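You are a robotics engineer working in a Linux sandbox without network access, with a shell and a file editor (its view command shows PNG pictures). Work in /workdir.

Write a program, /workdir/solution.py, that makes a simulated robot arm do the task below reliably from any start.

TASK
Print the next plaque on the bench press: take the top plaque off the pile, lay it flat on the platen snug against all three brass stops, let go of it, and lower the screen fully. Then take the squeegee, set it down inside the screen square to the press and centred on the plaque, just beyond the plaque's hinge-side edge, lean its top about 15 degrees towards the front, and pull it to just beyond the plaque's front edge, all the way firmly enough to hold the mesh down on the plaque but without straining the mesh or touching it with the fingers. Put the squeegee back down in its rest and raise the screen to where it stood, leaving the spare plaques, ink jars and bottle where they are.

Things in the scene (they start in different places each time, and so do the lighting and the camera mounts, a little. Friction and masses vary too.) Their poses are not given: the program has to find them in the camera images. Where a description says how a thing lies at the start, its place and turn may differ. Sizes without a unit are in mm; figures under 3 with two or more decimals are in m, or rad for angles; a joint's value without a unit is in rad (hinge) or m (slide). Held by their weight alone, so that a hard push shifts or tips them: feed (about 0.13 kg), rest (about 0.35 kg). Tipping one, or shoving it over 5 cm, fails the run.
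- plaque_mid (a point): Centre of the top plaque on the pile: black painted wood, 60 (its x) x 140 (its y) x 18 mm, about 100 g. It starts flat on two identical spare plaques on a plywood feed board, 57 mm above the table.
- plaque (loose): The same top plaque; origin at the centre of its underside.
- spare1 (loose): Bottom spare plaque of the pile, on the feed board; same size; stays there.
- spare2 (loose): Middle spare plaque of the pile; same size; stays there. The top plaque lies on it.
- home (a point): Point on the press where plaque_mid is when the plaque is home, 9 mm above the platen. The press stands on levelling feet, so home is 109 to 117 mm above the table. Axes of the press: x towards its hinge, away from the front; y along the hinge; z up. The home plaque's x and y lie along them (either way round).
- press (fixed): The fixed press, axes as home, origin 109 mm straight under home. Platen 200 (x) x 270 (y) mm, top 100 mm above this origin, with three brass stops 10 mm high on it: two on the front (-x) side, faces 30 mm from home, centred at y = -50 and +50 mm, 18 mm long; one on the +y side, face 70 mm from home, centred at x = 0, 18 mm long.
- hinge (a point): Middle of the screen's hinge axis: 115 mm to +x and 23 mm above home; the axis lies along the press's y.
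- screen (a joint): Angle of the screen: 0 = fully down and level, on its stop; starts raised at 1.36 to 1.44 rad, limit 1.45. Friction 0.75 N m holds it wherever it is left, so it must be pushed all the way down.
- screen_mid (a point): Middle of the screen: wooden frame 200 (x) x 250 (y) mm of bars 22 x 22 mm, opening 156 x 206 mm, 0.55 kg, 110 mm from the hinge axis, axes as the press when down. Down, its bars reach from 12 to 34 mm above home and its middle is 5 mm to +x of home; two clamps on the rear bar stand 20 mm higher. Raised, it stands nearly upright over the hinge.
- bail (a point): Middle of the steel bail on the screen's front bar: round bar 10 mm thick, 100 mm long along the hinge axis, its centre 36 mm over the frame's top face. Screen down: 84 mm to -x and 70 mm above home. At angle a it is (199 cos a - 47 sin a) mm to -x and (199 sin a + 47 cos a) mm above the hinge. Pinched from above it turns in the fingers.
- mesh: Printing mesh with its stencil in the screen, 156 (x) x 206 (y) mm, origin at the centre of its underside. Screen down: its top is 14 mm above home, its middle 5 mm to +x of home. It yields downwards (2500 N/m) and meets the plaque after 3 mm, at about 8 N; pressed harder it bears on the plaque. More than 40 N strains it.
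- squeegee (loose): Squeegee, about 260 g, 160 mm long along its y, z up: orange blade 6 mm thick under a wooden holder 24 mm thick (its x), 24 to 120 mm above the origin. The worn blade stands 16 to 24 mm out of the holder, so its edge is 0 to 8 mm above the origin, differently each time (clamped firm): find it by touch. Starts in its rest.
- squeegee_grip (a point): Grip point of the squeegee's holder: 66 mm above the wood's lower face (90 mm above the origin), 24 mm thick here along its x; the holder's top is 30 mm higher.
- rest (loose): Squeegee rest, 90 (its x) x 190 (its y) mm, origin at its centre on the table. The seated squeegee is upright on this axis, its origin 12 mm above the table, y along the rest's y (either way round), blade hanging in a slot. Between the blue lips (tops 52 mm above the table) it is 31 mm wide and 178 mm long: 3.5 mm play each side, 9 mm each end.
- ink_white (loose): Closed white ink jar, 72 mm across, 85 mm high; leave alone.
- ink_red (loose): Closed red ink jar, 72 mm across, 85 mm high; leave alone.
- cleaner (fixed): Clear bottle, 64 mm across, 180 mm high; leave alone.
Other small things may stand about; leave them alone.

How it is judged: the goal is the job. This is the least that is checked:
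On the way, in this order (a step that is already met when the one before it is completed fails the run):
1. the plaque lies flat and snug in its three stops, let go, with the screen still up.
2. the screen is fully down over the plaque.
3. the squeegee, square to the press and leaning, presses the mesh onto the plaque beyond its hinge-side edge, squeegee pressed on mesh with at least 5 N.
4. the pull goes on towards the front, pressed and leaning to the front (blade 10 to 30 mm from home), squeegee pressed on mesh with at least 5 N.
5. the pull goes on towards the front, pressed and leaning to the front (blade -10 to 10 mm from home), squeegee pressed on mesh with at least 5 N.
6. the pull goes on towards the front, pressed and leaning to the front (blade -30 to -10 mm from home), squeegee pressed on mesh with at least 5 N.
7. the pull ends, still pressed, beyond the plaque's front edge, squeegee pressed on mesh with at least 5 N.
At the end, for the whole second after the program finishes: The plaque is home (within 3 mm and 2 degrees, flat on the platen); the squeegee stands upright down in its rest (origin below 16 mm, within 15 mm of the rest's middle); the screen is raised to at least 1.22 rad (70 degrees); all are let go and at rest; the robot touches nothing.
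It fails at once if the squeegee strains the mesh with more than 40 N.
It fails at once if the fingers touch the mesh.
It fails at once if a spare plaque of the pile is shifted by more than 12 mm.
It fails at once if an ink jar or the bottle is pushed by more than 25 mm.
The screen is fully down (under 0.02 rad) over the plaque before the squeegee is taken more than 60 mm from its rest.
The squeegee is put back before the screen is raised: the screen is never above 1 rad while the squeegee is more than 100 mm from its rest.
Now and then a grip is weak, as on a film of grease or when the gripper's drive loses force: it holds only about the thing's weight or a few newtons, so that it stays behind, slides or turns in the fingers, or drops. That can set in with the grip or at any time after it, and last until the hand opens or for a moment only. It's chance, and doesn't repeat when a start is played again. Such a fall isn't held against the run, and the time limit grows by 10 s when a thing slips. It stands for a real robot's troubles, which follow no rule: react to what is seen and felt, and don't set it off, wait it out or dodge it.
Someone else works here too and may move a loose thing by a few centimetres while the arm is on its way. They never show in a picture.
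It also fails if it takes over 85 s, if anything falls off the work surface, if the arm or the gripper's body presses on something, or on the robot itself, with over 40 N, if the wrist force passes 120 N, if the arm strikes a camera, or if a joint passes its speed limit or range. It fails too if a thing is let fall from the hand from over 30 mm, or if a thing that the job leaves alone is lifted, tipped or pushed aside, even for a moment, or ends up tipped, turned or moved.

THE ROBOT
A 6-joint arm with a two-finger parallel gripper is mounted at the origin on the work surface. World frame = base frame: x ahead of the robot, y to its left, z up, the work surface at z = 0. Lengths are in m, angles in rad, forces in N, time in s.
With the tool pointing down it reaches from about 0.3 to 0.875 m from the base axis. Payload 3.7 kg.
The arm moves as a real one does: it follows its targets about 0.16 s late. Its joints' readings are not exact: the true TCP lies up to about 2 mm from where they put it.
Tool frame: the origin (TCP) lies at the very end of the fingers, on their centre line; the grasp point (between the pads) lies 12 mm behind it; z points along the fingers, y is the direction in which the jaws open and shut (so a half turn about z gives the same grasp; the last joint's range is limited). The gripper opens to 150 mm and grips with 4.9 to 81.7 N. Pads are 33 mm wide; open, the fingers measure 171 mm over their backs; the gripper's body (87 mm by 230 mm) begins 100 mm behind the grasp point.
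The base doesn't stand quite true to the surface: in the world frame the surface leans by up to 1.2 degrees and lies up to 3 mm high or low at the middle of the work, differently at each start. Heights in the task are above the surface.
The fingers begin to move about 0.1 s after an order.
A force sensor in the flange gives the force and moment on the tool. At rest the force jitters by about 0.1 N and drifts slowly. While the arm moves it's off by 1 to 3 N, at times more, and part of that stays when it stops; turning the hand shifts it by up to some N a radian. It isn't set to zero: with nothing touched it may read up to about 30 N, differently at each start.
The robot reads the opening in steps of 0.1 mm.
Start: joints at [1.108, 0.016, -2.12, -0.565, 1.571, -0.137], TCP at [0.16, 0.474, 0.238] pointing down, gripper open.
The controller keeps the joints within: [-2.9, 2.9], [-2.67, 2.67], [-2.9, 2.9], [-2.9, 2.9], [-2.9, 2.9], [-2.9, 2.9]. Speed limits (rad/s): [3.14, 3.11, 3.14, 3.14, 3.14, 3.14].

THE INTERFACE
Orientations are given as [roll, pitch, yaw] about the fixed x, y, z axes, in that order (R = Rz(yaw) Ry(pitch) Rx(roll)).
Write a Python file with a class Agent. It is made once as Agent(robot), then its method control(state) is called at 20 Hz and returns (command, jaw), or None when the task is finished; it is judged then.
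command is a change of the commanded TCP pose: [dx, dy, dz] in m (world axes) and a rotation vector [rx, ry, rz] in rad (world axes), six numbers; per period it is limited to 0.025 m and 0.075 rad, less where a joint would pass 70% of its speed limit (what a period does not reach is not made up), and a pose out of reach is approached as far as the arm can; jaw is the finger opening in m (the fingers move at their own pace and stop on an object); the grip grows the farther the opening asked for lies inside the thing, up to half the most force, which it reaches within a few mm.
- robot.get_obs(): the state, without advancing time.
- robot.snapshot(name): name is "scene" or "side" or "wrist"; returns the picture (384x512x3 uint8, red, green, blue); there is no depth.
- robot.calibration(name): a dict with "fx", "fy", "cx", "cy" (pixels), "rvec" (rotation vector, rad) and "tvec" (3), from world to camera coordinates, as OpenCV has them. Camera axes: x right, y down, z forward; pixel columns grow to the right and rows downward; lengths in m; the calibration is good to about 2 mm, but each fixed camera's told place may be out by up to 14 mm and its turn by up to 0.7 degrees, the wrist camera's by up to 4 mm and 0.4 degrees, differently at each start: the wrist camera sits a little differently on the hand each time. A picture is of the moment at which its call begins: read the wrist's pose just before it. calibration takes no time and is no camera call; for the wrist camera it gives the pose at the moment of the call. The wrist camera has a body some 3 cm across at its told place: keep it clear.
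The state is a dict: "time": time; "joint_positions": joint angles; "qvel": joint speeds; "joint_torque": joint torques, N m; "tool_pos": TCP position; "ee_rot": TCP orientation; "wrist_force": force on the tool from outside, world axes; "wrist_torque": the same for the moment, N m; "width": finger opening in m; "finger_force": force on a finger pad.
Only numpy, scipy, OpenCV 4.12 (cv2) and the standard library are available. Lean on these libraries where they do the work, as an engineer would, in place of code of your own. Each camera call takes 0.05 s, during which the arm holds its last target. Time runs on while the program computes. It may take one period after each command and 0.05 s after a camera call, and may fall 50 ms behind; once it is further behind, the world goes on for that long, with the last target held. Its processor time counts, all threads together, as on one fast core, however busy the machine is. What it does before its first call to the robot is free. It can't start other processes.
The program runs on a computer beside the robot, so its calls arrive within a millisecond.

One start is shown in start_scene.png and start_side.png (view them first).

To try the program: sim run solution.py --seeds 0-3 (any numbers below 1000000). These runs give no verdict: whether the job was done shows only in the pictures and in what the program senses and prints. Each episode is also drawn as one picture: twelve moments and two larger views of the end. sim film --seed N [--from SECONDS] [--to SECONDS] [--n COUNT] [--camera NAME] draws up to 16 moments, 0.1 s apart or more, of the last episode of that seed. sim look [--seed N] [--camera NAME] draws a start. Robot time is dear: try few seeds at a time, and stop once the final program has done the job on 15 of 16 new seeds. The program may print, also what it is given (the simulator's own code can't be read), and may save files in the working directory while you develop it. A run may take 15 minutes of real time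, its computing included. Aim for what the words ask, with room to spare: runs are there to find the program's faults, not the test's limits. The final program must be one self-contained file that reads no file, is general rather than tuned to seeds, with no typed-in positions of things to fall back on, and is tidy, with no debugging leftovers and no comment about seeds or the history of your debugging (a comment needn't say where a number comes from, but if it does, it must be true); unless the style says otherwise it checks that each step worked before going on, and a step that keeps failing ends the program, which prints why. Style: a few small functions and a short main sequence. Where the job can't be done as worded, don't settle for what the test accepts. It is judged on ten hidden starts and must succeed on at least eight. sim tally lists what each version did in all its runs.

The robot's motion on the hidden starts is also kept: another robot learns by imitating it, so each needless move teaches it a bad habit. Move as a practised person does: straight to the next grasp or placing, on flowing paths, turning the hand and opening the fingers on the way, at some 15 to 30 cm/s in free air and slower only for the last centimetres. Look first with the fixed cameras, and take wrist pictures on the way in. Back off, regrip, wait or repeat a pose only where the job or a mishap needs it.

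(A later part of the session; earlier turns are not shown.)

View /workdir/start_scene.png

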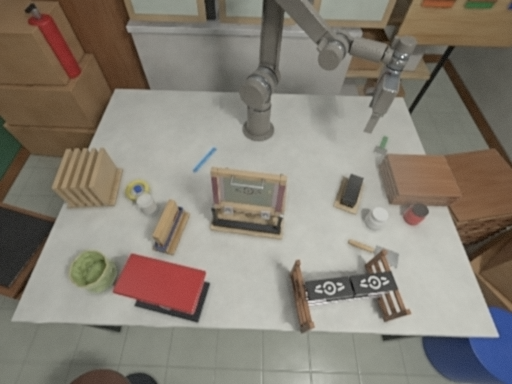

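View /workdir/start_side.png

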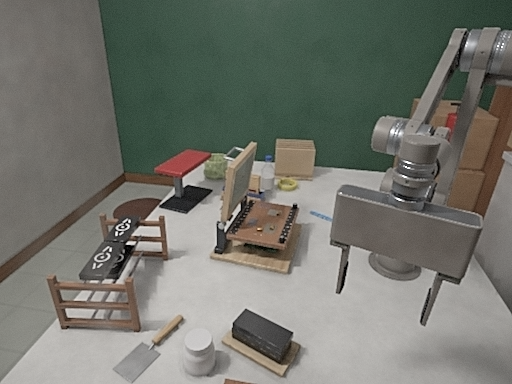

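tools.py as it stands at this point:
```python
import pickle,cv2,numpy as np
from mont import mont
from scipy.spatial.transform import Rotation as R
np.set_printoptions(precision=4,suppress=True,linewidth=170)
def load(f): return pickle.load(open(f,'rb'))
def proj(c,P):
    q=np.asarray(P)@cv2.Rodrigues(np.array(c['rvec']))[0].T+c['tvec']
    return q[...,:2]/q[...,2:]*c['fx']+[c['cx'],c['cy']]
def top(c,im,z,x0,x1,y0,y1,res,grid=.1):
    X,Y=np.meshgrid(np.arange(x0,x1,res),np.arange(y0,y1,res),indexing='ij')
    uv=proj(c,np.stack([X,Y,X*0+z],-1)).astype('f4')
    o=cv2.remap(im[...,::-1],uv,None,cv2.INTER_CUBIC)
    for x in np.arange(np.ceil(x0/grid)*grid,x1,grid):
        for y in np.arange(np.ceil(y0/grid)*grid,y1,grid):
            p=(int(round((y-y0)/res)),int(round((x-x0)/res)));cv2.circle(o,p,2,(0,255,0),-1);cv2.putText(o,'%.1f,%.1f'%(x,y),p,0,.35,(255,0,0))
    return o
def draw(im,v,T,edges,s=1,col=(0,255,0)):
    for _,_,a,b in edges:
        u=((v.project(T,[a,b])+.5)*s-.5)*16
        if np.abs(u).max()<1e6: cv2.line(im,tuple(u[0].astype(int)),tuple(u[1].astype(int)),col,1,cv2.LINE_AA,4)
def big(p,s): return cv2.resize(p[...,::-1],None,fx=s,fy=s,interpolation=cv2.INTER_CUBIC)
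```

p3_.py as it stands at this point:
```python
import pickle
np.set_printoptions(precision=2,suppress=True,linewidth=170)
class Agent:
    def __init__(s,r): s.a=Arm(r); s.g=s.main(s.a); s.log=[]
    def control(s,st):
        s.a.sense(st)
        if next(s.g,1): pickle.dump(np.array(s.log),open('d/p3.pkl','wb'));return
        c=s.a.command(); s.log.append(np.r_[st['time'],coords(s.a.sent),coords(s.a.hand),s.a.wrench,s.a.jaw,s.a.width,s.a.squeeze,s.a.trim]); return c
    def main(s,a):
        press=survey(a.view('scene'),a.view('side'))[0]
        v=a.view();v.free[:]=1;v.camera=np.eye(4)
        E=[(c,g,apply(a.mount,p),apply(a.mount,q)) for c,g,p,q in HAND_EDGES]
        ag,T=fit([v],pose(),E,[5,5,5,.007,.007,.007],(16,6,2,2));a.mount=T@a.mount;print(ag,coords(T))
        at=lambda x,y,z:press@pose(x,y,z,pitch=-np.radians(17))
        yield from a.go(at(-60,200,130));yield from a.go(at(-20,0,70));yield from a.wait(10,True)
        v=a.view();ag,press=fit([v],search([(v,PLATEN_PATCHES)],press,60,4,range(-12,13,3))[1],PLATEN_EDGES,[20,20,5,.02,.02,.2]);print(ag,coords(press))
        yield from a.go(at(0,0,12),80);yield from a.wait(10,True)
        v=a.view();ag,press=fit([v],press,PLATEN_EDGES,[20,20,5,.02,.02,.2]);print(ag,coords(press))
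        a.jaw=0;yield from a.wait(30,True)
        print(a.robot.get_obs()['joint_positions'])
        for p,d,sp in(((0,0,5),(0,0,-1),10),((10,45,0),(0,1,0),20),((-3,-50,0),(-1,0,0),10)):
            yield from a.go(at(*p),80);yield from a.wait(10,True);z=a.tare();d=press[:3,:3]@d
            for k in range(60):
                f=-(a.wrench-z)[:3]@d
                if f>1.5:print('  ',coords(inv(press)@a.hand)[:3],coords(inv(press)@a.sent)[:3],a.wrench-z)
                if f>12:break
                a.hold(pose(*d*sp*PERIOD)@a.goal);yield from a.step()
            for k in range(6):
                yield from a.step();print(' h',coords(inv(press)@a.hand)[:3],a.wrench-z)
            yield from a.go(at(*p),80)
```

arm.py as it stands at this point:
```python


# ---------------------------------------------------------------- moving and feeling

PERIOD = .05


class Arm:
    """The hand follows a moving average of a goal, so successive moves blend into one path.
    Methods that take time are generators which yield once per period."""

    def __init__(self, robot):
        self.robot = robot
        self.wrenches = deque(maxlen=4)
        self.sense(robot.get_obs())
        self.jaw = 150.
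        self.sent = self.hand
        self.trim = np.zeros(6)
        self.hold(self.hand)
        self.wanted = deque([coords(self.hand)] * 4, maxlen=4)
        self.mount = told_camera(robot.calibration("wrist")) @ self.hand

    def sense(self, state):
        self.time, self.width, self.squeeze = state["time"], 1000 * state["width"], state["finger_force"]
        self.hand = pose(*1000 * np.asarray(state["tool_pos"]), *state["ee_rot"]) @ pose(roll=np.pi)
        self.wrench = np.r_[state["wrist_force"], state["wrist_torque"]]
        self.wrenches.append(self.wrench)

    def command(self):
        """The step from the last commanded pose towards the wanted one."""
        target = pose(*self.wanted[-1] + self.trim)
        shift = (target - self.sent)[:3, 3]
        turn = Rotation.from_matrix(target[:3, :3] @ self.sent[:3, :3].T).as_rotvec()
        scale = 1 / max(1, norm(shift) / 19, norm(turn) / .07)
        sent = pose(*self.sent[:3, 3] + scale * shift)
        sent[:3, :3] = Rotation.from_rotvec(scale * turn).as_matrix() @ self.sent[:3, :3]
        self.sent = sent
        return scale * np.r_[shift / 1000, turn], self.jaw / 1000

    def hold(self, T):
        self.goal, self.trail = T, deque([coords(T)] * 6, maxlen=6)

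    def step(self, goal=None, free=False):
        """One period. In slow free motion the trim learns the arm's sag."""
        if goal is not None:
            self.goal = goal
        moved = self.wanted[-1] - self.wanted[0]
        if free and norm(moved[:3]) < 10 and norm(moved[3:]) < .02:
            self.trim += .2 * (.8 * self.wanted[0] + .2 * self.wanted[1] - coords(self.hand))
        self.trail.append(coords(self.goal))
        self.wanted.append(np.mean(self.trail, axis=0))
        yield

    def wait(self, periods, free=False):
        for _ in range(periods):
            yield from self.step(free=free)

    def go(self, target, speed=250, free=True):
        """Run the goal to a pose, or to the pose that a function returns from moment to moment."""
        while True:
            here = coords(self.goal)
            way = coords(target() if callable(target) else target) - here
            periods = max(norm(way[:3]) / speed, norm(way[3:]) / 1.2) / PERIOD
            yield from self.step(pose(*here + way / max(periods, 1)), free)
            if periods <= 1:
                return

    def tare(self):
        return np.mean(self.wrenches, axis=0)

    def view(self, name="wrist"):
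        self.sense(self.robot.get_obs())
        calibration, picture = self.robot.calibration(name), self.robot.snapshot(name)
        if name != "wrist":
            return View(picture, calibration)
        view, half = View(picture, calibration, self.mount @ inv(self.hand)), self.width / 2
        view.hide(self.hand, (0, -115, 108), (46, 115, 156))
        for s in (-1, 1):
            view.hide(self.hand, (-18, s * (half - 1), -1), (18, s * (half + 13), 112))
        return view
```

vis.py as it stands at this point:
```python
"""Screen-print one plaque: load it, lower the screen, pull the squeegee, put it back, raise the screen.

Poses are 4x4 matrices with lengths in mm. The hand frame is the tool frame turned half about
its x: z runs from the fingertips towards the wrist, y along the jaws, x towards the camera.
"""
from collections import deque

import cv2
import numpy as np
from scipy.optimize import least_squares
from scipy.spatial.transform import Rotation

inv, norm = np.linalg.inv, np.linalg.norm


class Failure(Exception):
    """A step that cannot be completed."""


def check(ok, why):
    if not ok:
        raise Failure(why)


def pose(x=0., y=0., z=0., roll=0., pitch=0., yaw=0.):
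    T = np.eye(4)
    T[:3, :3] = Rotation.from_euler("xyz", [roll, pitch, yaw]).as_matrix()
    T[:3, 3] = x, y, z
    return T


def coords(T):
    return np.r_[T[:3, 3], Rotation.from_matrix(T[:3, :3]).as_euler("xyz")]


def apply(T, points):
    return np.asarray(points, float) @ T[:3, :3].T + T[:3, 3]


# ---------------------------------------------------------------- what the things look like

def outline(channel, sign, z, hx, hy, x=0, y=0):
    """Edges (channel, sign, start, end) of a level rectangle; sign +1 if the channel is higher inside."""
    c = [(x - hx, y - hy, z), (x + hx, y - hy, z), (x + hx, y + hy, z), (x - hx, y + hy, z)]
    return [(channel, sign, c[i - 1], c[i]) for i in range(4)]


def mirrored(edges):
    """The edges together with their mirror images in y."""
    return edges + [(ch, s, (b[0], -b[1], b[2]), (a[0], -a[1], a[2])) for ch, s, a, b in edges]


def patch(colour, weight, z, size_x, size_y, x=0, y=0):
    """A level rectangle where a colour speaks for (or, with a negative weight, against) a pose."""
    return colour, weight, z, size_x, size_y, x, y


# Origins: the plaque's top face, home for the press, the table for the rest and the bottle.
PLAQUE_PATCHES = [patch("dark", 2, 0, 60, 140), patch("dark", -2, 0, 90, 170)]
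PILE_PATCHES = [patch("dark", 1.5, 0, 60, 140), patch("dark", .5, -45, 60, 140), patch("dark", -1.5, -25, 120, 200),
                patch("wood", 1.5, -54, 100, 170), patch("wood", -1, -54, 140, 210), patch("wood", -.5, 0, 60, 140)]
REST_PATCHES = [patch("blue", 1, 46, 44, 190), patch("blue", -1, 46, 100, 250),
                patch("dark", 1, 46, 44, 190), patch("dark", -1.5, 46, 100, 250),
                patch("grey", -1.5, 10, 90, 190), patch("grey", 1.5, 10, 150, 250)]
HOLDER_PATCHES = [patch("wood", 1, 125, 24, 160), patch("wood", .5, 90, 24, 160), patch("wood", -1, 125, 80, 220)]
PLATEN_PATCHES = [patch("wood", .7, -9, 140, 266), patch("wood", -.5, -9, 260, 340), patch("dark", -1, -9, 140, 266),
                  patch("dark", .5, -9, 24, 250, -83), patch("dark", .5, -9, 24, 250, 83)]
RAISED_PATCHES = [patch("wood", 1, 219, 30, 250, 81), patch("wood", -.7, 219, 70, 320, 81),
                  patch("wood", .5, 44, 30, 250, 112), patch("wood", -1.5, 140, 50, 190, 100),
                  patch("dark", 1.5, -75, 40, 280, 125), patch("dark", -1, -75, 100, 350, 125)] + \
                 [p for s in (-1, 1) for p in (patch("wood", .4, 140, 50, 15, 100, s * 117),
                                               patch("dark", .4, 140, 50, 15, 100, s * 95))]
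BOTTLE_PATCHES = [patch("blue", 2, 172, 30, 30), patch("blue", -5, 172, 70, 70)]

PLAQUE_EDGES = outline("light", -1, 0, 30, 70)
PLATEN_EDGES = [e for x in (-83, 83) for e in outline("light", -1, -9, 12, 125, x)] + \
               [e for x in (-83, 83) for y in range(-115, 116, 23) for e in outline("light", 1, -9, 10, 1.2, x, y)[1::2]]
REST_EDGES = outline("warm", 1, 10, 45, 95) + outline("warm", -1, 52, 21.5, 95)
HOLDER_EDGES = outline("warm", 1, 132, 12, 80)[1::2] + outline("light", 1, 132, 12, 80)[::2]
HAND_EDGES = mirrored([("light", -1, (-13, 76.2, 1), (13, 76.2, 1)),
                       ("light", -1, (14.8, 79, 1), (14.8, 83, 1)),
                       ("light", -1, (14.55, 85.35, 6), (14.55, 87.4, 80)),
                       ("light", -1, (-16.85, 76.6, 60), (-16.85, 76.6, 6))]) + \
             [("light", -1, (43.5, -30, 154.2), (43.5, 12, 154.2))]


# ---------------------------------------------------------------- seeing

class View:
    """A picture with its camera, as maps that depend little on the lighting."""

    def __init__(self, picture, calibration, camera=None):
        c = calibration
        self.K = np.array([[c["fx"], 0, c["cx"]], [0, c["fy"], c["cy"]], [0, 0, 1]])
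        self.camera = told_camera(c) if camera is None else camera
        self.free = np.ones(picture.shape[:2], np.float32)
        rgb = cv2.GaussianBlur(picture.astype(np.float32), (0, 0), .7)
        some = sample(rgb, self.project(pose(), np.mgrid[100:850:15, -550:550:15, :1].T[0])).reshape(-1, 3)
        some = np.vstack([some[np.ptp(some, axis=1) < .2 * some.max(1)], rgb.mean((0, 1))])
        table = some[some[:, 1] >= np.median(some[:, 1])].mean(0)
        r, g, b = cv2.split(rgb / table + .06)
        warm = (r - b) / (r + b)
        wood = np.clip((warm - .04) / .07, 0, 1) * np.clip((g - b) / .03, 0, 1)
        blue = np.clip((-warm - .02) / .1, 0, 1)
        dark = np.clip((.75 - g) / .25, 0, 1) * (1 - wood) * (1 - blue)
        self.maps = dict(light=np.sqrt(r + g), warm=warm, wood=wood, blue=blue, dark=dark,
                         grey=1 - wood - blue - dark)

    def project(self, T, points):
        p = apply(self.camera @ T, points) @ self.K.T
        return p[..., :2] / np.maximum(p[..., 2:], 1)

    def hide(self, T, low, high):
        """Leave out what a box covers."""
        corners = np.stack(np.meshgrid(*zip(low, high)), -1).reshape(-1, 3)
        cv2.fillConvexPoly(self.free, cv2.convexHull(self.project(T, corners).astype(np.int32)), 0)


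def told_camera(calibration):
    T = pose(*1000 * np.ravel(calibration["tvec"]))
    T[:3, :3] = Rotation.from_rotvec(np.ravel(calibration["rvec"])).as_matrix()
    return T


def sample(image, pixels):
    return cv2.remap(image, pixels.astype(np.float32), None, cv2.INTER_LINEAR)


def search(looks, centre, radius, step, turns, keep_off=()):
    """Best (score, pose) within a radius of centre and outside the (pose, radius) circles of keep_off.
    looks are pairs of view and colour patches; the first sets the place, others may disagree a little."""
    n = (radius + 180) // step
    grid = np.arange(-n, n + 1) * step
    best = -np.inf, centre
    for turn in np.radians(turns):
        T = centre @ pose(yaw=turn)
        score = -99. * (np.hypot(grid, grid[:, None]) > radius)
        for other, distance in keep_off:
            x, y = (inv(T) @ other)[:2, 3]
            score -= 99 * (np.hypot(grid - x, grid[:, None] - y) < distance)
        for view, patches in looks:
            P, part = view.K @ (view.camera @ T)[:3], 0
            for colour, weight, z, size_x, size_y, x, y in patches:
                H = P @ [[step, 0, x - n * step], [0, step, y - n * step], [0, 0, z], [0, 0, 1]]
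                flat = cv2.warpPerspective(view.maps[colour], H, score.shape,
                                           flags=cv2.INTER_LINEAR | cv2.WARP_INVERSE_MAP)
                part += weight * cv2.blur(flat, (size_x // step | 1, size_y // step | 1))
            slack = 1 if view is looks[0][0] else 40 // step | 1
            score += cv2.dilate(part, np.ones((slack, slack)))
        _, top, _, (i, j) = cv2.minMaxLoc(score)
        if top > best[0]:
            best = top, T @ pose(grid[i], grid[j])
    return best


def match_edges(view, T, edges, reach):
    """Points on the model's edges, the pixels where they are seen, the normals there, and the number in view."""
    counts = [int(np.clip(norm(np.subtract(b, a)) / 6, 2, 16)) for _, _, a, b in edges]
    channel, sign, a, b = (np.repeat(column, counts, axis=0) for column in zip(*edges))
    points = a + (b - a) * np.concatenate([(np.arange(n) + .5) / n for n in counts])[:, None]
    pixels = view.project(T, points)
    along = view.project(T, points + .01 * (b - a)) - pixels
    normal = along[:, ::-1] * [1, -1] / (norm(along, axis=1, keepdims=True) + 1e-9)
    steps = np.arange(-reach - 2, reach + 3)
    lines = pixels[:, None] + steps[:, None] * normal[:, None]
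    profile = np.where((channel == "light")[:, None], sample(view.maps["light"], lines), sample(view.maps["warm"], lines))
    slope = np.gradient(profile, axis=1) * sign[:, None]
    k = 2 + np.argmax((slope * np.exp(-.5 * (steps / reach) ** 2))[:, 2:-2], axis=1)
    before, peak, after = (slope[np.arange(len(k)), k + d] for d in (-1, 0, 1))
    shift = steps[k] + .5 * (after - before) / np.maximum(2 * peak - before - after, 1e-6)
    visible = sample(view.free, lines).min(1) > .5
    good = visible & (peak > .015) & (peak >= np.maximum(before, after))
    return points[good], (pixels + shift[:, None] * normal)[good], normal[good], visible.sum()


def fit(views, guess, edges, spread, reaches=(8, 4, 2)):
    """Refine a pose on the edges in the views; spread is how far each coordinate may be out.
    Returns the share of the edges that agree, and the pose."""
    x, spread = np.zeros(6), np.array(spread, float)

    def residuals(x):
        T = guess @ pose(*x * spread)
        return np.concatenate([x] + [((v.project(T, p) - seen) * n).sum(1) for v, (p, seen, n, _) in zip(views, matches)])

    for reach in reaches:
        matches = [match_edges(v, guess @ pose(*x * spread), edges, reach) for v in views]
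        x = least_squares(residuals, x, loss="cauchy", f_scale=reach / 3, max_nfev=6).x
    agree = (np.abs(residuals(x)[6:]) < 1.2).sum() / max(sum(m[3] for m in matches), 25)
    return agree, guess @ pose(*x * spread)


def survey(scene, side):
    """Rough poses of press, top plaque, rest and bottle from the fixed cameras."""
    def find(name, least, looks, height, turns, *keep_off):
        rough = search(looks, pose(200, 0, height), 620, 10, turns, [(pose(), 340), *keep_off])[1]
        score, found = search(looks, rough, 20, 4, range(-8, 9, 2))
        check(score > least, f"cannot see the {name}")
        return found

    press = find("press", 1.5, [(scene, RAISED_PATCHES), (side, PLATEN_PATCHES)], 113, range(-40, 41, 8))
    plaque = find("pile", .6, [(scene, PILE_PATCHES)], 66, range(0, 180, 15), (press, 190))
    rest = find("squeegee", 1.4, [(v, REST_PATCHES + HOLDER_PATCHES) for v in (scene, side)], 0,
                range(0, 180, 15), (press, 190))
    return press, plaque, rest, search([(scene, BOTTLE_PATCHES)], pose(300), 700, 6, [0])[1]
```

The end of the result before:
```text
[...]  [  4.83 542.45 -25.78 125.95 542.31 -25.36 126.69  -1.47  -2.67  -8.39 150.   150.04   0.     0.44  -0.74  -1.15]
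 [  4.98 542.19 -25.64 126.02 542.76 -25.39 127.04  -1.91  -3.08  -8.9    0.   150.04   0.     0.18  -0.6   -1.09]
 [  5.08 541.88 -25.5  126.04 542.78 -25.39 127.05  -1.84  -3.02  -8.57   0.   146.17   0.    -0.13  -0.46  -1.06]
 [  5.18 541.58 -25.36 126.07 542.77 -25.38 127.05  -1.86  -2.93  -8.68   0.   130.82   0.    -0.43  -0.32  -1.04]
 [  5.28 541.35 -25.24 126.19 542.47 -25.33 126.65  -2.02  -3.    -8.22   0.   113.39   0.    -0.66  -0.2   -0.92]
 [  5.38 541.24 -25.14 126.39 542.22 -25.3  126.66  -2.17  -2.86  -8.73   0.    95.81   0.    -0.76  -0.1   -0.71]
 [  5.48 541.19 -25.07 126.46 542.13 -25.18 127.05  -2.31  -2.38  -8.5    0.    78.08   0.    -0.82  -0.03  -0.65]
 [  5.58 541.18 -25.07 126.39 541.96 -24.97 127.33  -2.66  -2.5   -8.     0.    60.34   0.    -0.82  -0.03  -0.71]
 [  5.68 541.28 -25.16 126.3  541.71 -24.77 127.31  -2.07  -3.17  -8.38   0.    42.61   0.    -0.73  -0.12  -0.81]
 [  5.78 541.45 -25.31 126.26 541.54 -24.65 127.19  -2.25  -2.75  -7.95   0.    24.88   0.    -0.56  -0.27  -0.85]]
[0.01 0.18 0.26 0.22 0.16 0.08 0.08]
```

```bash
cd /workdir; python3 - <<'E'
s=open('p3_.py').read()
a=s.index("        for p,d,sp in")
s=s[:a]+'''        for t in (17,8,0):
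            P=press@pose(-52,0,3,pitch=-np.radians(t))
            yield from a.go(P,80);yield from a.wait(10,True);z=a.tare();d=-press[:3,2]
            for k in range(60):
                if -(a.wrench-z)[:3]@d>3:print(t,coords(inv(press)@a.hand)[:3]);break
                a.hold(pose(*d*.5)@a.goal);yield from a.step()
            a.hold(a.hand);yield from a.go(P,80)
'''
open('p3_.py','w').write(s)
E
cat vis.py arm.py p3_.py > p3.py; sim run p3.py --seeds 2-3
```

```text
seed 2: ran (14.72 s, 0.17 s of it while the program computed)
  peaks (forces smoothed over 0.04 s; joint_speed as a share of its limit): {'wrist_N': 30.95, 'joint_speed': 0.45}
  printed:
    0.9827586206896551 [-0.35  1.74  1.72 -0.    0.    0.  ]
    0.9150943396226415 [542.12 -24.88 115.14   0.01  -0.    -0.16]
    0.9622641509433962 [542.05 -24.91 115.55   0.02   0.    -0.16]
    [-0.18  0.45 -2.47 -1.65  1.59 -0.01]
    17 [-53.02  -0.15  -6.45]
    8 [-52.83   0.18  -9.16]
    0 [-52.69  -0.   -10.93]
seed 3: ran (14.98 s, 0.13 s of it while the program computed)
  peaks (forces smoothed over 0.04 s; joint_speed as a share of its limit): {'wrist_N': 29.36, 'joint_speed': 0.46}
  printed:
    0.9830508474576272 [-0.47 -0.44 -1.51 -0.   -0.   -0.  ]
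    0.9528301886792453 [534.06 -31.62 114.52   0.01  -0.     0.03]
    0.9150943396226415 [534.12 -31.59 114.53   0.01  -0.     0.03]
    [-0.23  0.44 -2.49 -1.64  1.65 -0.25]
    17 [-52.87  -0.05  -7.93]
    8 [-52.78   0.4  -10.67]
    0 [-52.72   0.09 -12.08]
seed 2 drawn, picture: /workdir/pics/film_39_2.png
seed 3 drawn, picture: /workdir/pics/film_39_3.png
2 run
```

```bash
cd /workdir; cat > arm.py <<'E'


# ---------------------------------------------------------------- moving and feeling

PERIOD = .05
TIP_OFFSET = 2.8  # the fingertips' place in the frame of HAND_EDGES, measured by touch


class Arm:
    """The hand follows a moving average of a goal, so successive moves blend into one path.
    Methods that take time are generators which yield once per period."""

    def __init__(self, robot):
        self.robot, self.jaw, self.trim = robot, 150., np.zeros(6)
        self.wrenches = deque(maxlen=8)
        self.sense(robot.get_obs())
        self.sent = self.hand
        self.hold(self.hand)
        self.wanted = self.trail.copy()
        view = View(robot.calibration("wrist"), robot.snapshot("wrist"))
        at_camera = view.camera @ self.hand
        edges = [(c, s, apply(at_camera, a), apply(at_camera, b)) for c, s, a, b in HAND_EDGES]
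        self.mount_fit, error = fit([view], inv(view.camera), edges, (5, 5, 5, .007, .007, .007), (16, 6, 2, 2))
        self.mount = view.camera @ error @ at_camera @ pose(z=TIP_OFFSET)

    def sense(self, state):
        self.time, self.width, self.squeeze = state["time"], 1000 * state["width"], state["finger_force"]
        self.hand = pose(*1000 * np.asarray(state["tool_pos"]), *state["ee_rot"]) @ pose(roll=np.pi)
        self.wrenches.append(np.r_[state["wrist_force"], state["wrist_torque"]])

    def view(self):
        """A wrist picture with the hand itself left out."""
        self.sense(self.robot.get_obs())
        view = View(self.robot.calibration("wrist"), self.robot.snapshot("wrist"), self.mount @ inv(self.hand))
        view.hide(self.hand, (0, -115, 105), (20, 115, 150))
        view.hide(self.hand, (0, -115, 150), (45, 115, 170))
        for s in (-1, 1):
            view.hide(self.hand, (-18, s * (self.width / 2 - 1), -3), (18, s * (self.width / 2 + 13), 112))
        return view

    def command(self):
        """The step from the last commanded pose towards the wanted one."""
        target = pose(*self.wanted[-1] + self.trim)
        shift = (target - self.sent)[:3, 3]
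        turn = Rotation.from_matrix(target[:3, :3] @ self.sent[:3, :3].T).as_rotvec()
        scale = 1 / max(1, norm(shift) / 20, norm(turn) / .074)
        sent = pose(*self.sent[:3, 3] + scale * shift)
        sent[:3, :3] = Rotation.from_rotvec(scale * turn).as_matrix() @ self.sent[:3, :3]
        self.sent = sent
        return scale * np.r_[shift / 1000, turn], self.jaw / 1000

    def hold(self, T):
        self.goal, self.trail = T, deque([coords(T)] * 6, maxlen=6)

    def step(self, goal, free=False):
        """One period. In slow free motion the trim learns the arm's sag."""
        moved = self.wanted[-1] - self.wanted[0]
        if free and norm(moved[:3]) < 20 and norm(moved[3:]) < .02:
            expected = np.average(self.wanted, axis=0, weights=(16, 16, 22, 26, 18, 2))
            self.trim += .15 * (expected - coords(self.hand))
        self.goal = goal
        self.trail.append(coords(goal))
        self.wanted.append(np.mean(self.trail, axis=0))
        yield

    def wait(self, periods, free=False):
        for _ in range(periods):
            yield from self.step(self.goal, free)

    def advance(self, target, speed, free):
        """One period towards target; True once the goal is there."""
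        here = coords(self.goal)
        way = coords(target) - here
        periods = max(norm(way[:3]) / speed, norm(way[3:]) / 1.15) / PERIOD
        yield from self.step(pose(*here + way / max(periods, 1)), free)
        return periods <= 1

    def go(self, target, speed=260, look=None, free=True):
        """Move to a pose, or to the pose a function returns while look() gets wrist pictures."""
        for n in count(1):
            if (yield from self.advance(target() if callable(target) else target, speed, free)):
                return
            if look and n % 6 == 0:
                look(self.view())

    def feel(self, target, direction, early, late, speed=150, creep=15, limit=4.):
        """Move to target, creeping from early mm before it to late mm past it. True if something resists."""
        creeping = 0
        for distance, pace in (-early - 12, speed), (-early, 50), (late, creep):
            aim, overdue = pose(*distance * direction) @ target, 0
            while overdue < (7 if pace == creep else 1) and (aim - self.goal)[:3, 3] @ direction > -.01:
                overdue += yield from self.advance(aim, pace, False)
                creeping += pace == creep
                against = (np.mean(list(self.wrenches)[:4], axis=0) - self.wrenches[-1])[:3] @ direction
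                slow = norm((self.wanted[-1] - self.wanted[0])[:3]) < 12
                if against > (limit if slow else 2 * limit):
                    self.hold(pose(*direction * ((self.hand - aim)[:3, 3] @ direction)) @ aim)
                    return True
        return False

    def grip(self, size):
        """Close on a thing of the given size; True if it is between the fingers."""
        self.jaw, before = max(size - 12, 0), np.inf
        for n in range(24):
            yield from self.wait(1)
            if n > 3 and before - self.width < .3:
                break
            before = self.width
        return self.holds(size)

    def holds(self, size):
        return abs(self.width - size) < 3

    def release(self, opening):
        self.jaw, before = opening, self.width
        for _ in range(12):
            yield from self.wait(1)
            if self.width > min(before + 5, opening - 1):
                break
E
cat > task.py <<'E'


# ---------------------------------------------------------------- the job

QUARTER = np.pi / 2
TILT = np.radians(17)   # keeps the wrist camera clear of the raised screen
LEAN = np.radians(15)
STROKE = 38             # the blade runs from this far behind home to as far in front
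PRESSURE = 18           # N on the mesh
GRIP_HEIGHT = 84        # fingertips above the squeegee's origin
TRIES = 3


def facing(T, yaw):
    """T or its half turn, whichever is nearer the yaw."""
    return T if np.cos(coords(T)[5] - yaw) > 0 else T @ pose(yaw=np.pi)


def above(T, height):
    return pose(z=height) @ T


def screen_pose(angle):
    """The screen in the press's frame, origin on the hinge."""
    return pose(115, 0, 23, pitch=angle)


class Bench:
    """Where things are, kept up to date from wrist pictures."""

    def __init__(self, robot):
        fixed = [View(robot.calibration(name), robot.snapshot(name)) for name in ("scene", "side")]
        self.press, self.plaque, self.rest, self.bottle = survey(*fixed)
        self.press_views, self.angle, self.plaque_patches = [], 1.4, PILE_PATCHES

    def level(self, T):
        """T made parallel to the work surface, which the platen shows."""
        x, y, z, _, _, yaw = coords(inv(self.press) @ T)
        return self.press @ pose(x, y, z, yaw=yaw)

    def see_press(self, view):
        guess, spread = self.press, (20, 20, 5, .012, .012, .2)
        if not self.press_views:
            guess = search([(view, PLATEN_PATCHES)], guess, 60, 4, range(-9, 10, 3))[1]
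            guess = fit([view], guess, PLATEN_EDGES, spread, (14, 6))[1]
        agree, found = fit([view], guess, PLATEN_EDGES + TICK_EDGES, spread, (5, 2))
        log('press', agree, coords(found)) #DEV
        if agree > .65:
            self.press = found
            self.press_views.append(view)
        return agree > .65

    def see_plaque(self, view, radius=80):
        guess = search([(view, self.plaque_patches)], self.level(self.plaque), radius, 4, range(-28, 29, 4))[1]
        agree, found = fit([view], guess, PLAQUE_EDGES, (20, 20, 5, .001, .001, .2))
        log('plaque', agree, coords(found)) #DEV
        if agree > .6:
            self.plaque = found
        return agree > .6

    def see_rest(self, view, filled=True):
        patches, edges = (REST_PATCHES + HOLDER_PATCHES, REST_EDGES + HOLDER_EDGES) if filled else (REST_PATCHES, REST_EDGES)
        guess = search([(view, patches)], self.level(self.rest), 80, 4, range(-24, 25, 4))[1]
        agree, found = fit([view], guess, edges, (20, 20, 3, .001, .001, .2))
        log('rest', agree, coords(found)) #DEV
        if agree > .4 and filled:
            self.rest = found
        return agree > .4

    def see_screen(self, view, doubt=.08):
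        angles = np.clip(self.angle + np.arange(-doubt, doubt, .004), 0, 1.45)
        points = np.concatenate([np.linspace(a, b, 12) for a, b in SCREEN_LINES])
        pixels = np.array([view.project(self.press @ screen_pose(a), points) for a in angles])
        strength = np.minimum(np.hypot(*np.gradient(view.maps["light"])), .08) * view.free
        self.angle = angles[sample(strength, pixels).sum(1).argmax()]
        log('screen', self.angle) #DEV

    def room(self, hand):
        """Least distance from gripper body, wrist and camera to the raised screen and the bottle."""
        frame = np.mgrid[-210:1:15, -125:126:25, -11:12:22].reshape(3, -1).T
        things = np.vstack([apply(self.press @ screen_pose(self.angle), frame),
                            apply(self.bottle, np.mgrid[-15:16:30, -15:16:30, 140:181:20].reshape(3, -1).T)])
        boxes = ((0, 0, 152), (44, 115, 42)), ((0, 0, 300), (45, 45, 110)), ((84, -22, 207), (18, 18, 18))
        return min(norm(np.maximum(np.abs(apply(inv(hand), things) - mid) - half, 0), axis=1).min() for mid, half in boxes)


def take_plaque(arm, bench):
    """Grip the plaque by its ends. Returns the hand's pose on the plaque."""
    grasp = pose(2, 0, -7.5, pitch=-TILT)
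    ways = [facing(bench.plaque, yaw) for yaw in (QUARTER, -QUARTER)]
    log('room', [bench.room(T @ grasp) for T in ways]) #DEV
    bench.plaque = max(ways, key=lambda T: min(bench.room(T @ grasp), 35))
    start, end = (inv(bench.press) @ T for T in (arm.goal, bench.plaque))
    if start[1, 3] * end[1, 3] < 0:
        passing = bench.plaque @ grasp
        passing[:3, 3] = apply(bench.press, (-105, np.sign(end[1, 3]) * 130, 130))
        yield from arm.go(passing)
    yield from arm.go(above(bench.plaque @ grasp, 140))
    yield from arm.go(lambda: above(bench.plaque @ grasp, 30), 170, bench.see_plaque)
    yield from arm.wait(2, True)
    check(bench.see_plaque(arm.view()), "lost sight of the plaque")
    yield from arm.go(above(bench.plaque @ grasp, 25), 100)
    yield from arm.go(bench.plaque @ grasp, 55)
    yield from arm.wait(6, True)
    yield from arm.grip(140)
    log('grip', arm.width, arm.squeeze, coords(inv(bench.plaque) @ arm.hand)) #DEV
    return grasp


def seat_plaque(arm, bench, grasp):
    """Carry the plaque to the platen, slide it to the front stops and push it to the side stop."""
    def at(x, y, z):
        return bench.press @ pose(x, y, 9 + z) @ grasp

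    def look(view):
        view.hide(arm.hand @ inv(grasp), (-33, -72, -18), (33, 72, 2))
        return bench.see_press(view)

    side = np.sign((inv(bench.press) @ arm.goal)[1, 3])
    yield from arm.go(above(arm.goal, 50), 170, free=False)
    yield from arm.go(at(-35, side * 235, 50))
    yield from arm.go(lambda: at(-15, -15, 45), 240, look)
    yield from arm.go(lambda: at(5, -15, 22), 100)
    check(look(arm.view()) or bench.press_views, "cannot see the platen")
    front, along, up = bench.press[:3, :3].T * [[-1], [1], [1]]
    r = yield from arm.feel(at(5, -15, 0), -up, 4, 6, 100)
    log('down', r, coords(inv(at(0, 0, 0) @ inv(grasp)) @ arm.hand @ inv(grasp))) #DEV
    height = (inv(bench.press) @ arm.goal @ inv(grasp))[2, 3] - 9 + .7
    arm.hold(at(5, -15, height))
    r = yield from arm.feel(at(0, -15, height), front, 5, 5)
    log('front', r, coords(inv(at(0, 0, 0) @ inv(grasp)) @ arm.hand @ inv(grasp))) #DEV
    yield from arm.release(146)
    # Rolling about the pushing fingertip lifts the other finger over the side stop.
    yield from arm.go(arm.goal @ pose(y=-73, roll=.07) @ pose(y=73), free=False)
    yield from arm.wait(2)
    push = along + .15 * front
    r = yield from arm.feel(pose(*18 * push) @ arm.goal, push / norm(push), 3, 5, 50, limit=3)
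    log('side', r, coords(inv(bench.press) @ arm.hand), arm.width) #DEV
    arm.jaw = 150
    yield from arm.go(pose(*-2 * along) @ arm.goal, 40, free=False)
    yield from arm.go(at(-10, 0, 90), 200)
    view = arm.view()
    bench.see_press(view)
    bench.plaque, bench.plaque_patches = bench.press @ pose(z=9), PLAQUE_PATCHES
    bench.see_plaque(view, 30)
    log('HOME', coords(inv(bench.press) @ bench.plaque)) #DEV


def at_bail(bench, angle, turn):
    """The hand pinching the bail from above."""
    x, _, z = apply(screen_pose(angle), (-199, 0, 47))
    return bench.press @ pose(x, 0, z - 16, yaw=turn)


def swing_screen(arm, bench, target, turn):
    """Pinch the bail and take the screen to the target angle."""
    arm.jaw = 32
    yield from arm.go(above(at_bail(bench, bench.angle, turn), 55))
    if bench.angle > 0:
        bench.see_screen(arm.view())
    start = bench.angle
    yield from arm.go(above(at_bail(bench, start, turn), 35), 120)
    yield from arm.go(at_bail(bench, start, turn), 90)
    yield from arm.wait(5, True)
    r = yield from arm.grip(10)
    log('bail', r, arm.width, arm.squeeze) #DEV
    for angle in np.linspace(start, max(target, .08), int(abs(target - start) / .04) + 2):
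        yield from arm.step(at_bail(bench, angle, turn))
    if target == 0:
        way = (at_bail(bench, 0, turn) - at_bail(bench, .08, turn))[:3, 3]
        r = yield from arm.feel(at_bail(bench, 0, turn), way / norm(way), 2, 12, limit=6)
        log('shut', r, coords(inv(bench.press) @ arm.hand), arm.width) #DEV
    else:
        yield from arm.wait(8)
    bench.angle = target
    yield from arm.release(32)
    yield from arm.go(above(arm.goal, 45), 200, free=False)
    return start


def take_squeegee(arm, bench):
    """Grip the squeegee in its rest. Returns the hand's pose on the rest."""
    grasp = pose(z=12 + GRIP_HEIGHT, yaw=-QUARTER)
    bench.rest = facing(bench.rest, QUARTER)
    arm.jaw = 60
    yield from arm.go(above(bench.rest @ grasp, 130))
    yield from arm.go(lambda: above(bench.rest @ grasp, 55), 170, bench.see_rest)
    yield from arm.wait(2, True)
    check(bench.see_rest(arm.view()), "lost sight of the squeegee")
    yield from arm.go(above(bench.rest @ grasp, 45), 100)
    arm.jaw = 44
    yield from arm.go(bench.rest @ grasp, 75)
    yield from arm.wait(5, True)
    r = yield from arm.grip(24)
    log('sq', r, arm.width, arm.squeeze, coords(inv(bench.rest) @ arm.hand)); arm.view() #DEV
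    return grasp


def pull(arm, bench, turn):
    """Set the blade on the mesh by touch and pull it to the front under a steady force."""
    def at(x, back=0., z=14):
        return bench.press @ pose(x, 0, z, pitch=-LEAN) @ pose(z=GRIP_HEIGHT - 4 + back, yaw=turn)

    yield from arm.go(above(arm.goal, 50), 150, free=False)
    here, over = coords(arm.goal), coords(at(STROKE, 0, 85))
    yield from arm.go(pose(*here + (over - here) * [.2, .2, 1, .4, .4, .4]))
    yield from arm.go(pose(*over))
    arm.view() #DEV
    yield from arm.go(at(STROKE, 25), 150)
    down, up = -at(0)[:3, 2], bench.press[:3, 2]
    yield from arm.go(at(STROKE, 6), 50)
    for n in range(60):
        yield from arm.step(pose(*.75 * down) @ arm.goal)
        if n == 3:
            zero = np.mean(list(arm.wrenches)[4:], axis=0)
        if n > 3 and (arm.wrenches[-1] - zero)[:3] @ up > 6:
            break
    arm.hold(pose(*arm.wanted[-1]))
    log('touch', coords(inv(at(STROKE)) @ arm.hand)) #DEV
    ramp = np.linspace(0, 1, 6)
    speeds = np.r_[np.zeros(8), ramp, np.ones(20), ramp[::-1], np.zeros(5)]
    for shift in speeds * 2 * STROKE / speeds.sum():
        force = (arm.wrenches[-1] - zero)[:3] @ up
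        log('  ', coords(inv(bench.press) @ arm.hand @ pose(z=4 - GRIP_HEIGHT, yaw=-turn)), (arm.wrenches[-1] - zero).reshape(2, 3).dot(bench.press[:3, :3]).ravel()) #DEV
        arm.hold(pose(*bench.press[:3, :3] @ (-shift, 0, .02 * (force - PRESSURE))) @ arm.goal)
        yield from arm.wait(1)
    yield from arm.go(above(arm.goal, 10), 80, free=False)
    yield from arm.go(at(-10, 0, 85), 200)


def return_squeegee(arm, bench, grasp):
    """Lower the squeegee into its rest by touch and let go."""
    def look(view):
        view.hide(arm.hand, (-82, -14, -GRIP_HEIGHT), (82, 14, 122 - GRIP_HEIGHT))
        bench.see_rest(view, False)

    here, over = coords(arm.goal), coords(above(bench.rest @ grasp, 70))
    yield from arm.go(pose(*here + (over - here) * [.8, .8, 0, .7, .7, .7]), look=look)
    yield from arm.go(lambda: above(bench.rest @ grasp, 70), look=look)
    yield from arm.go(lambda: above(bench.rest @ grasp, 45), 75, look=look)
    r = yield from arm.feel(bench.rest @ grasp, -bench.press[:3, 2], 2, 8, 75)
    log('seat', r, coords(inv(bench.rest @ grasp) @ arm.hand)) #DEV
    yield from arm.release(50)
    yield from arm.go(above(arm.goal, 140), 220, free=False)
    bench.see_rest(arm.view())


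def job(arm, robot):
    check(arm.mount_fit > .6, "cannot see the fingers in the wrist picture")
    bench = Bench(robot)
    grasp = yield from take_plaque(arm, bench)
    yield from seat_plaque(arm, bench, grasp)
    turn = QUARTER
    arm.jaw = 32
    yield from arm.go(bench.press @ pose(-10, 0, 160, pitch=-TILT, yaw=.2 * turn))
    yield from arm.go(bench.press @ pose(25, 0, 270, yaw=.65 * turn))
    raised = yield from swing_screen(arm, bench, 0, turn)
    grasp = yield from take_squeegee(arm, bench)
    yield from pull(arm, bench, turn)
    yield from return_squeegee(arm, bench, grasp)
    yield from swing_screen(arm, bench, raised, turn)
    yield from arm.wait(8)
    bench.see_screen(arm.view())


class Agent:
    def __init__(self, robot):
        cv2.setNumThreads(1)
        self.arm = Arm(robot)
        self.steps, self.last = job(self.arm, robot), np.inf

    def control(self, state):
        """Advance the job by a period, or by two when a picture has taken one."""
        periods = 2 if state["time"] - self.last > 1.5 * PERIOD else 1
        self.last = state["time"]
        self.arm.sense(state)
        try:
            for _ in range(periods):
                next(self.steps)
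        except StopIteration:
            return None
        except Failure as why:
            print("Stopped:", why)
            return None
        return self.arm.command()
E
python3 - <<'E'
s=open('vis.py').read()
s=s.replace("from collections import deque\n","from collections import deque\nfrom itertools import count\n")
s=s.replace("def __init__(self, picture, calibration, camera=None)","def __init__(self, calibration, picture, camera=None)")
a=s.index('PLATEN_EDGES =');b=s.index('REST_EDGES =')
s=s[:a]+'''PLATEN_EDGES = [e for x in (-83, 83) for e in outline("light", -1, -9, 12, 125, x)] + outline("warm", 1, -9, 70, 133)[1::2]
TICK_EDGES = [e for x in (-83, 83) for y in range(-115, 116, 23) for e in outline("light", 1, -9, 10, 1.2, x, y)[1::2]]
SCREEN_LINES = [((x, -100, z), (x, 100, z)) for x in (-210, -188) for z in (-11, 11)] + \\
               [((-199, -40, z), (-199, 40, z)) for z in (42, 52)]
'''+s[b:]
open('vis.py','w').write(s)
E
cat > devtail.py <<'E'


import pickle, time as _t
np.set_printoptions(precision=2, suppress=True, linewidth=190)
_L = dict(log=[], snaps=[], fits=[], views=[]); _now=[0]
def log(*a):
    print('%.2f' % _now[0], *[(x * [1, 1, 1, 57.3, 57.3, 57.3] if i == next(k for k,y in enumerate(a) if isinstance(y,np.ndarray)) and x.shape==(6,) else x) if isinstance(x, np.ndarray) else ('%.3f' % x if isinstance(x, float) else x) for i, x in enumerate(a)])
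_vi = View.__init__
def _v(self, c, p, cam=None):
    _vi(self, c, p, cam); self.id = len(_L['snaps']); _L['snaps'].append((_now[0], c, p, self.camera)); _L['views'].append(self)
View.__init__ = _v
_fit = fit
def fit(views, guess, edges, *a):
    r = _fit(views, guess, edges, *a); _L['fits'].append((views[-1].id, guess, edges, r)); return r
_A = Agent
class Agent(_A):
    def control(s, st):
        _now[0] = st['time']; c = None
        try:
            c = super().control(st); a = s.arm
            _L['log'].append(np.r_[st['time'], coords(a.sent), st['tool_pos']*1000, coords(a.hand)[3:], st['wrist_force'], st['wrist_torque'], a.jaw, a.width, a.squeeze, a.trim, st['joint_positions']])
        finally:
            if c is None:
                _L['free'] = [v.free > 0 for v in _L.pop('views')]; _L['mount'] = s.arm.mount
                f = 'd/r_%d.pkl' % int(_L['snaps'][1][1]['tvec'][2] * 1e7); pickle.dump(_L, open(f, 'wb')); print(f)
        return c
E
cat > run.sh <<'E'
#!/bin/bash
cd /workdir
cat vis.py arm.py task.py devtail.py > dev.py
cat vis.py arm.py task.py | grep -v '#DEV' > solution.py
sim run ${2:-dev.py} --seeds $1 > o.txt
python3 - <<'P'
import re,os
for b in re.split(r'(?m)^(?=seed \d+:)',open('o.txt').read()):
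    m=re.search(r'seed (\d+):.*?(d/r_\d+.pkl)',b,re.S)
    if m: os.rename(m[2],f'd/run{m[1]}.pkl')
P
cat o.txt
E
cat > show.py <<'E'
import sys
from tools import *
from vis import *
L=load(f'd/run{sys.argv[1]}.pkl');o=[]
t0,t1=(map(float,sys.argv[2:4]) if len(sys.argv)>2 else (0.3,99))
for i,(t,c,p,cam) in enumerate(L['snaps']):
    if not t0<=t<=t1: continue
    v=View(c,p,cam);im=big(p,1);txt='%d t=%.1f'%(i,t)
    cv2.drawContours(im,cv2.findContours(L['free'][i].astype('u1'),1,1)[0],-1,(255,100,0))
    for k,g,e,r in L['fits']:
        if k==i: draw(im,v,r[1],e[:12]);txt+=' %.2f'%r[0]
    cv2.putText(im,txt,(5,335),0,.6,(0,255,255),2);o.append(im[:345])
n=len(o);cols=2 if n<5 else 3 if n<10 else 4 if n<21 else 5
mont(o,cols,'m1.png',min(1.8,3.8/cols))
E
chmod +x run.sh; ./run.sh 2; python3 show.py 2
```

View /workdir/m1.png

```text
seed 2: ran (10.28 s, 0.13 s of it while the program computed)
  peaks (forces smoothed over 0.04 s; joint_speed as a share of its limit): {'wrist_N': 1.97, 'joint_speed': 0.39}
  printed:
    0.05 room [np.float64(34.042812685560044), np.float64(52.46739147936353)]
    4.13 plaque 0.923 [ 500.56 -327.77   53.32    0.     -0.   -108.56]
    4.43 plaque 0.846 [ 500.33 -327.55   53.83   -0.      0.   -108.61]
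    4.68 plaque 0.885 [ 500.24 -327.48   54.43   -0.      0.   -108.14]
    5.78 grip 139.762 40.840 [  2.22   0.11  -8.36   0.02 -17.     0.04]
    7.93 press 0.138 [535.52 -63.5  114.06  -0.15  -0.1   -5.83]
    8.23 press 0.245 [553.13 -58.6  109.32   0.78   0.01  -0.51]
    8.53 press 0.197 [573.8  -29.53 123.01   1.06  10.28  -9.28]
    8.93 press 0.336 [570.42 -28.71 112.07   0.14  -0.31  -9.54]
    Stopped: cannot see the platen
    d/r_14716669.pkl
seed 2 drawn, picture: /workdir/pics/film_40_2.png
1 run
```

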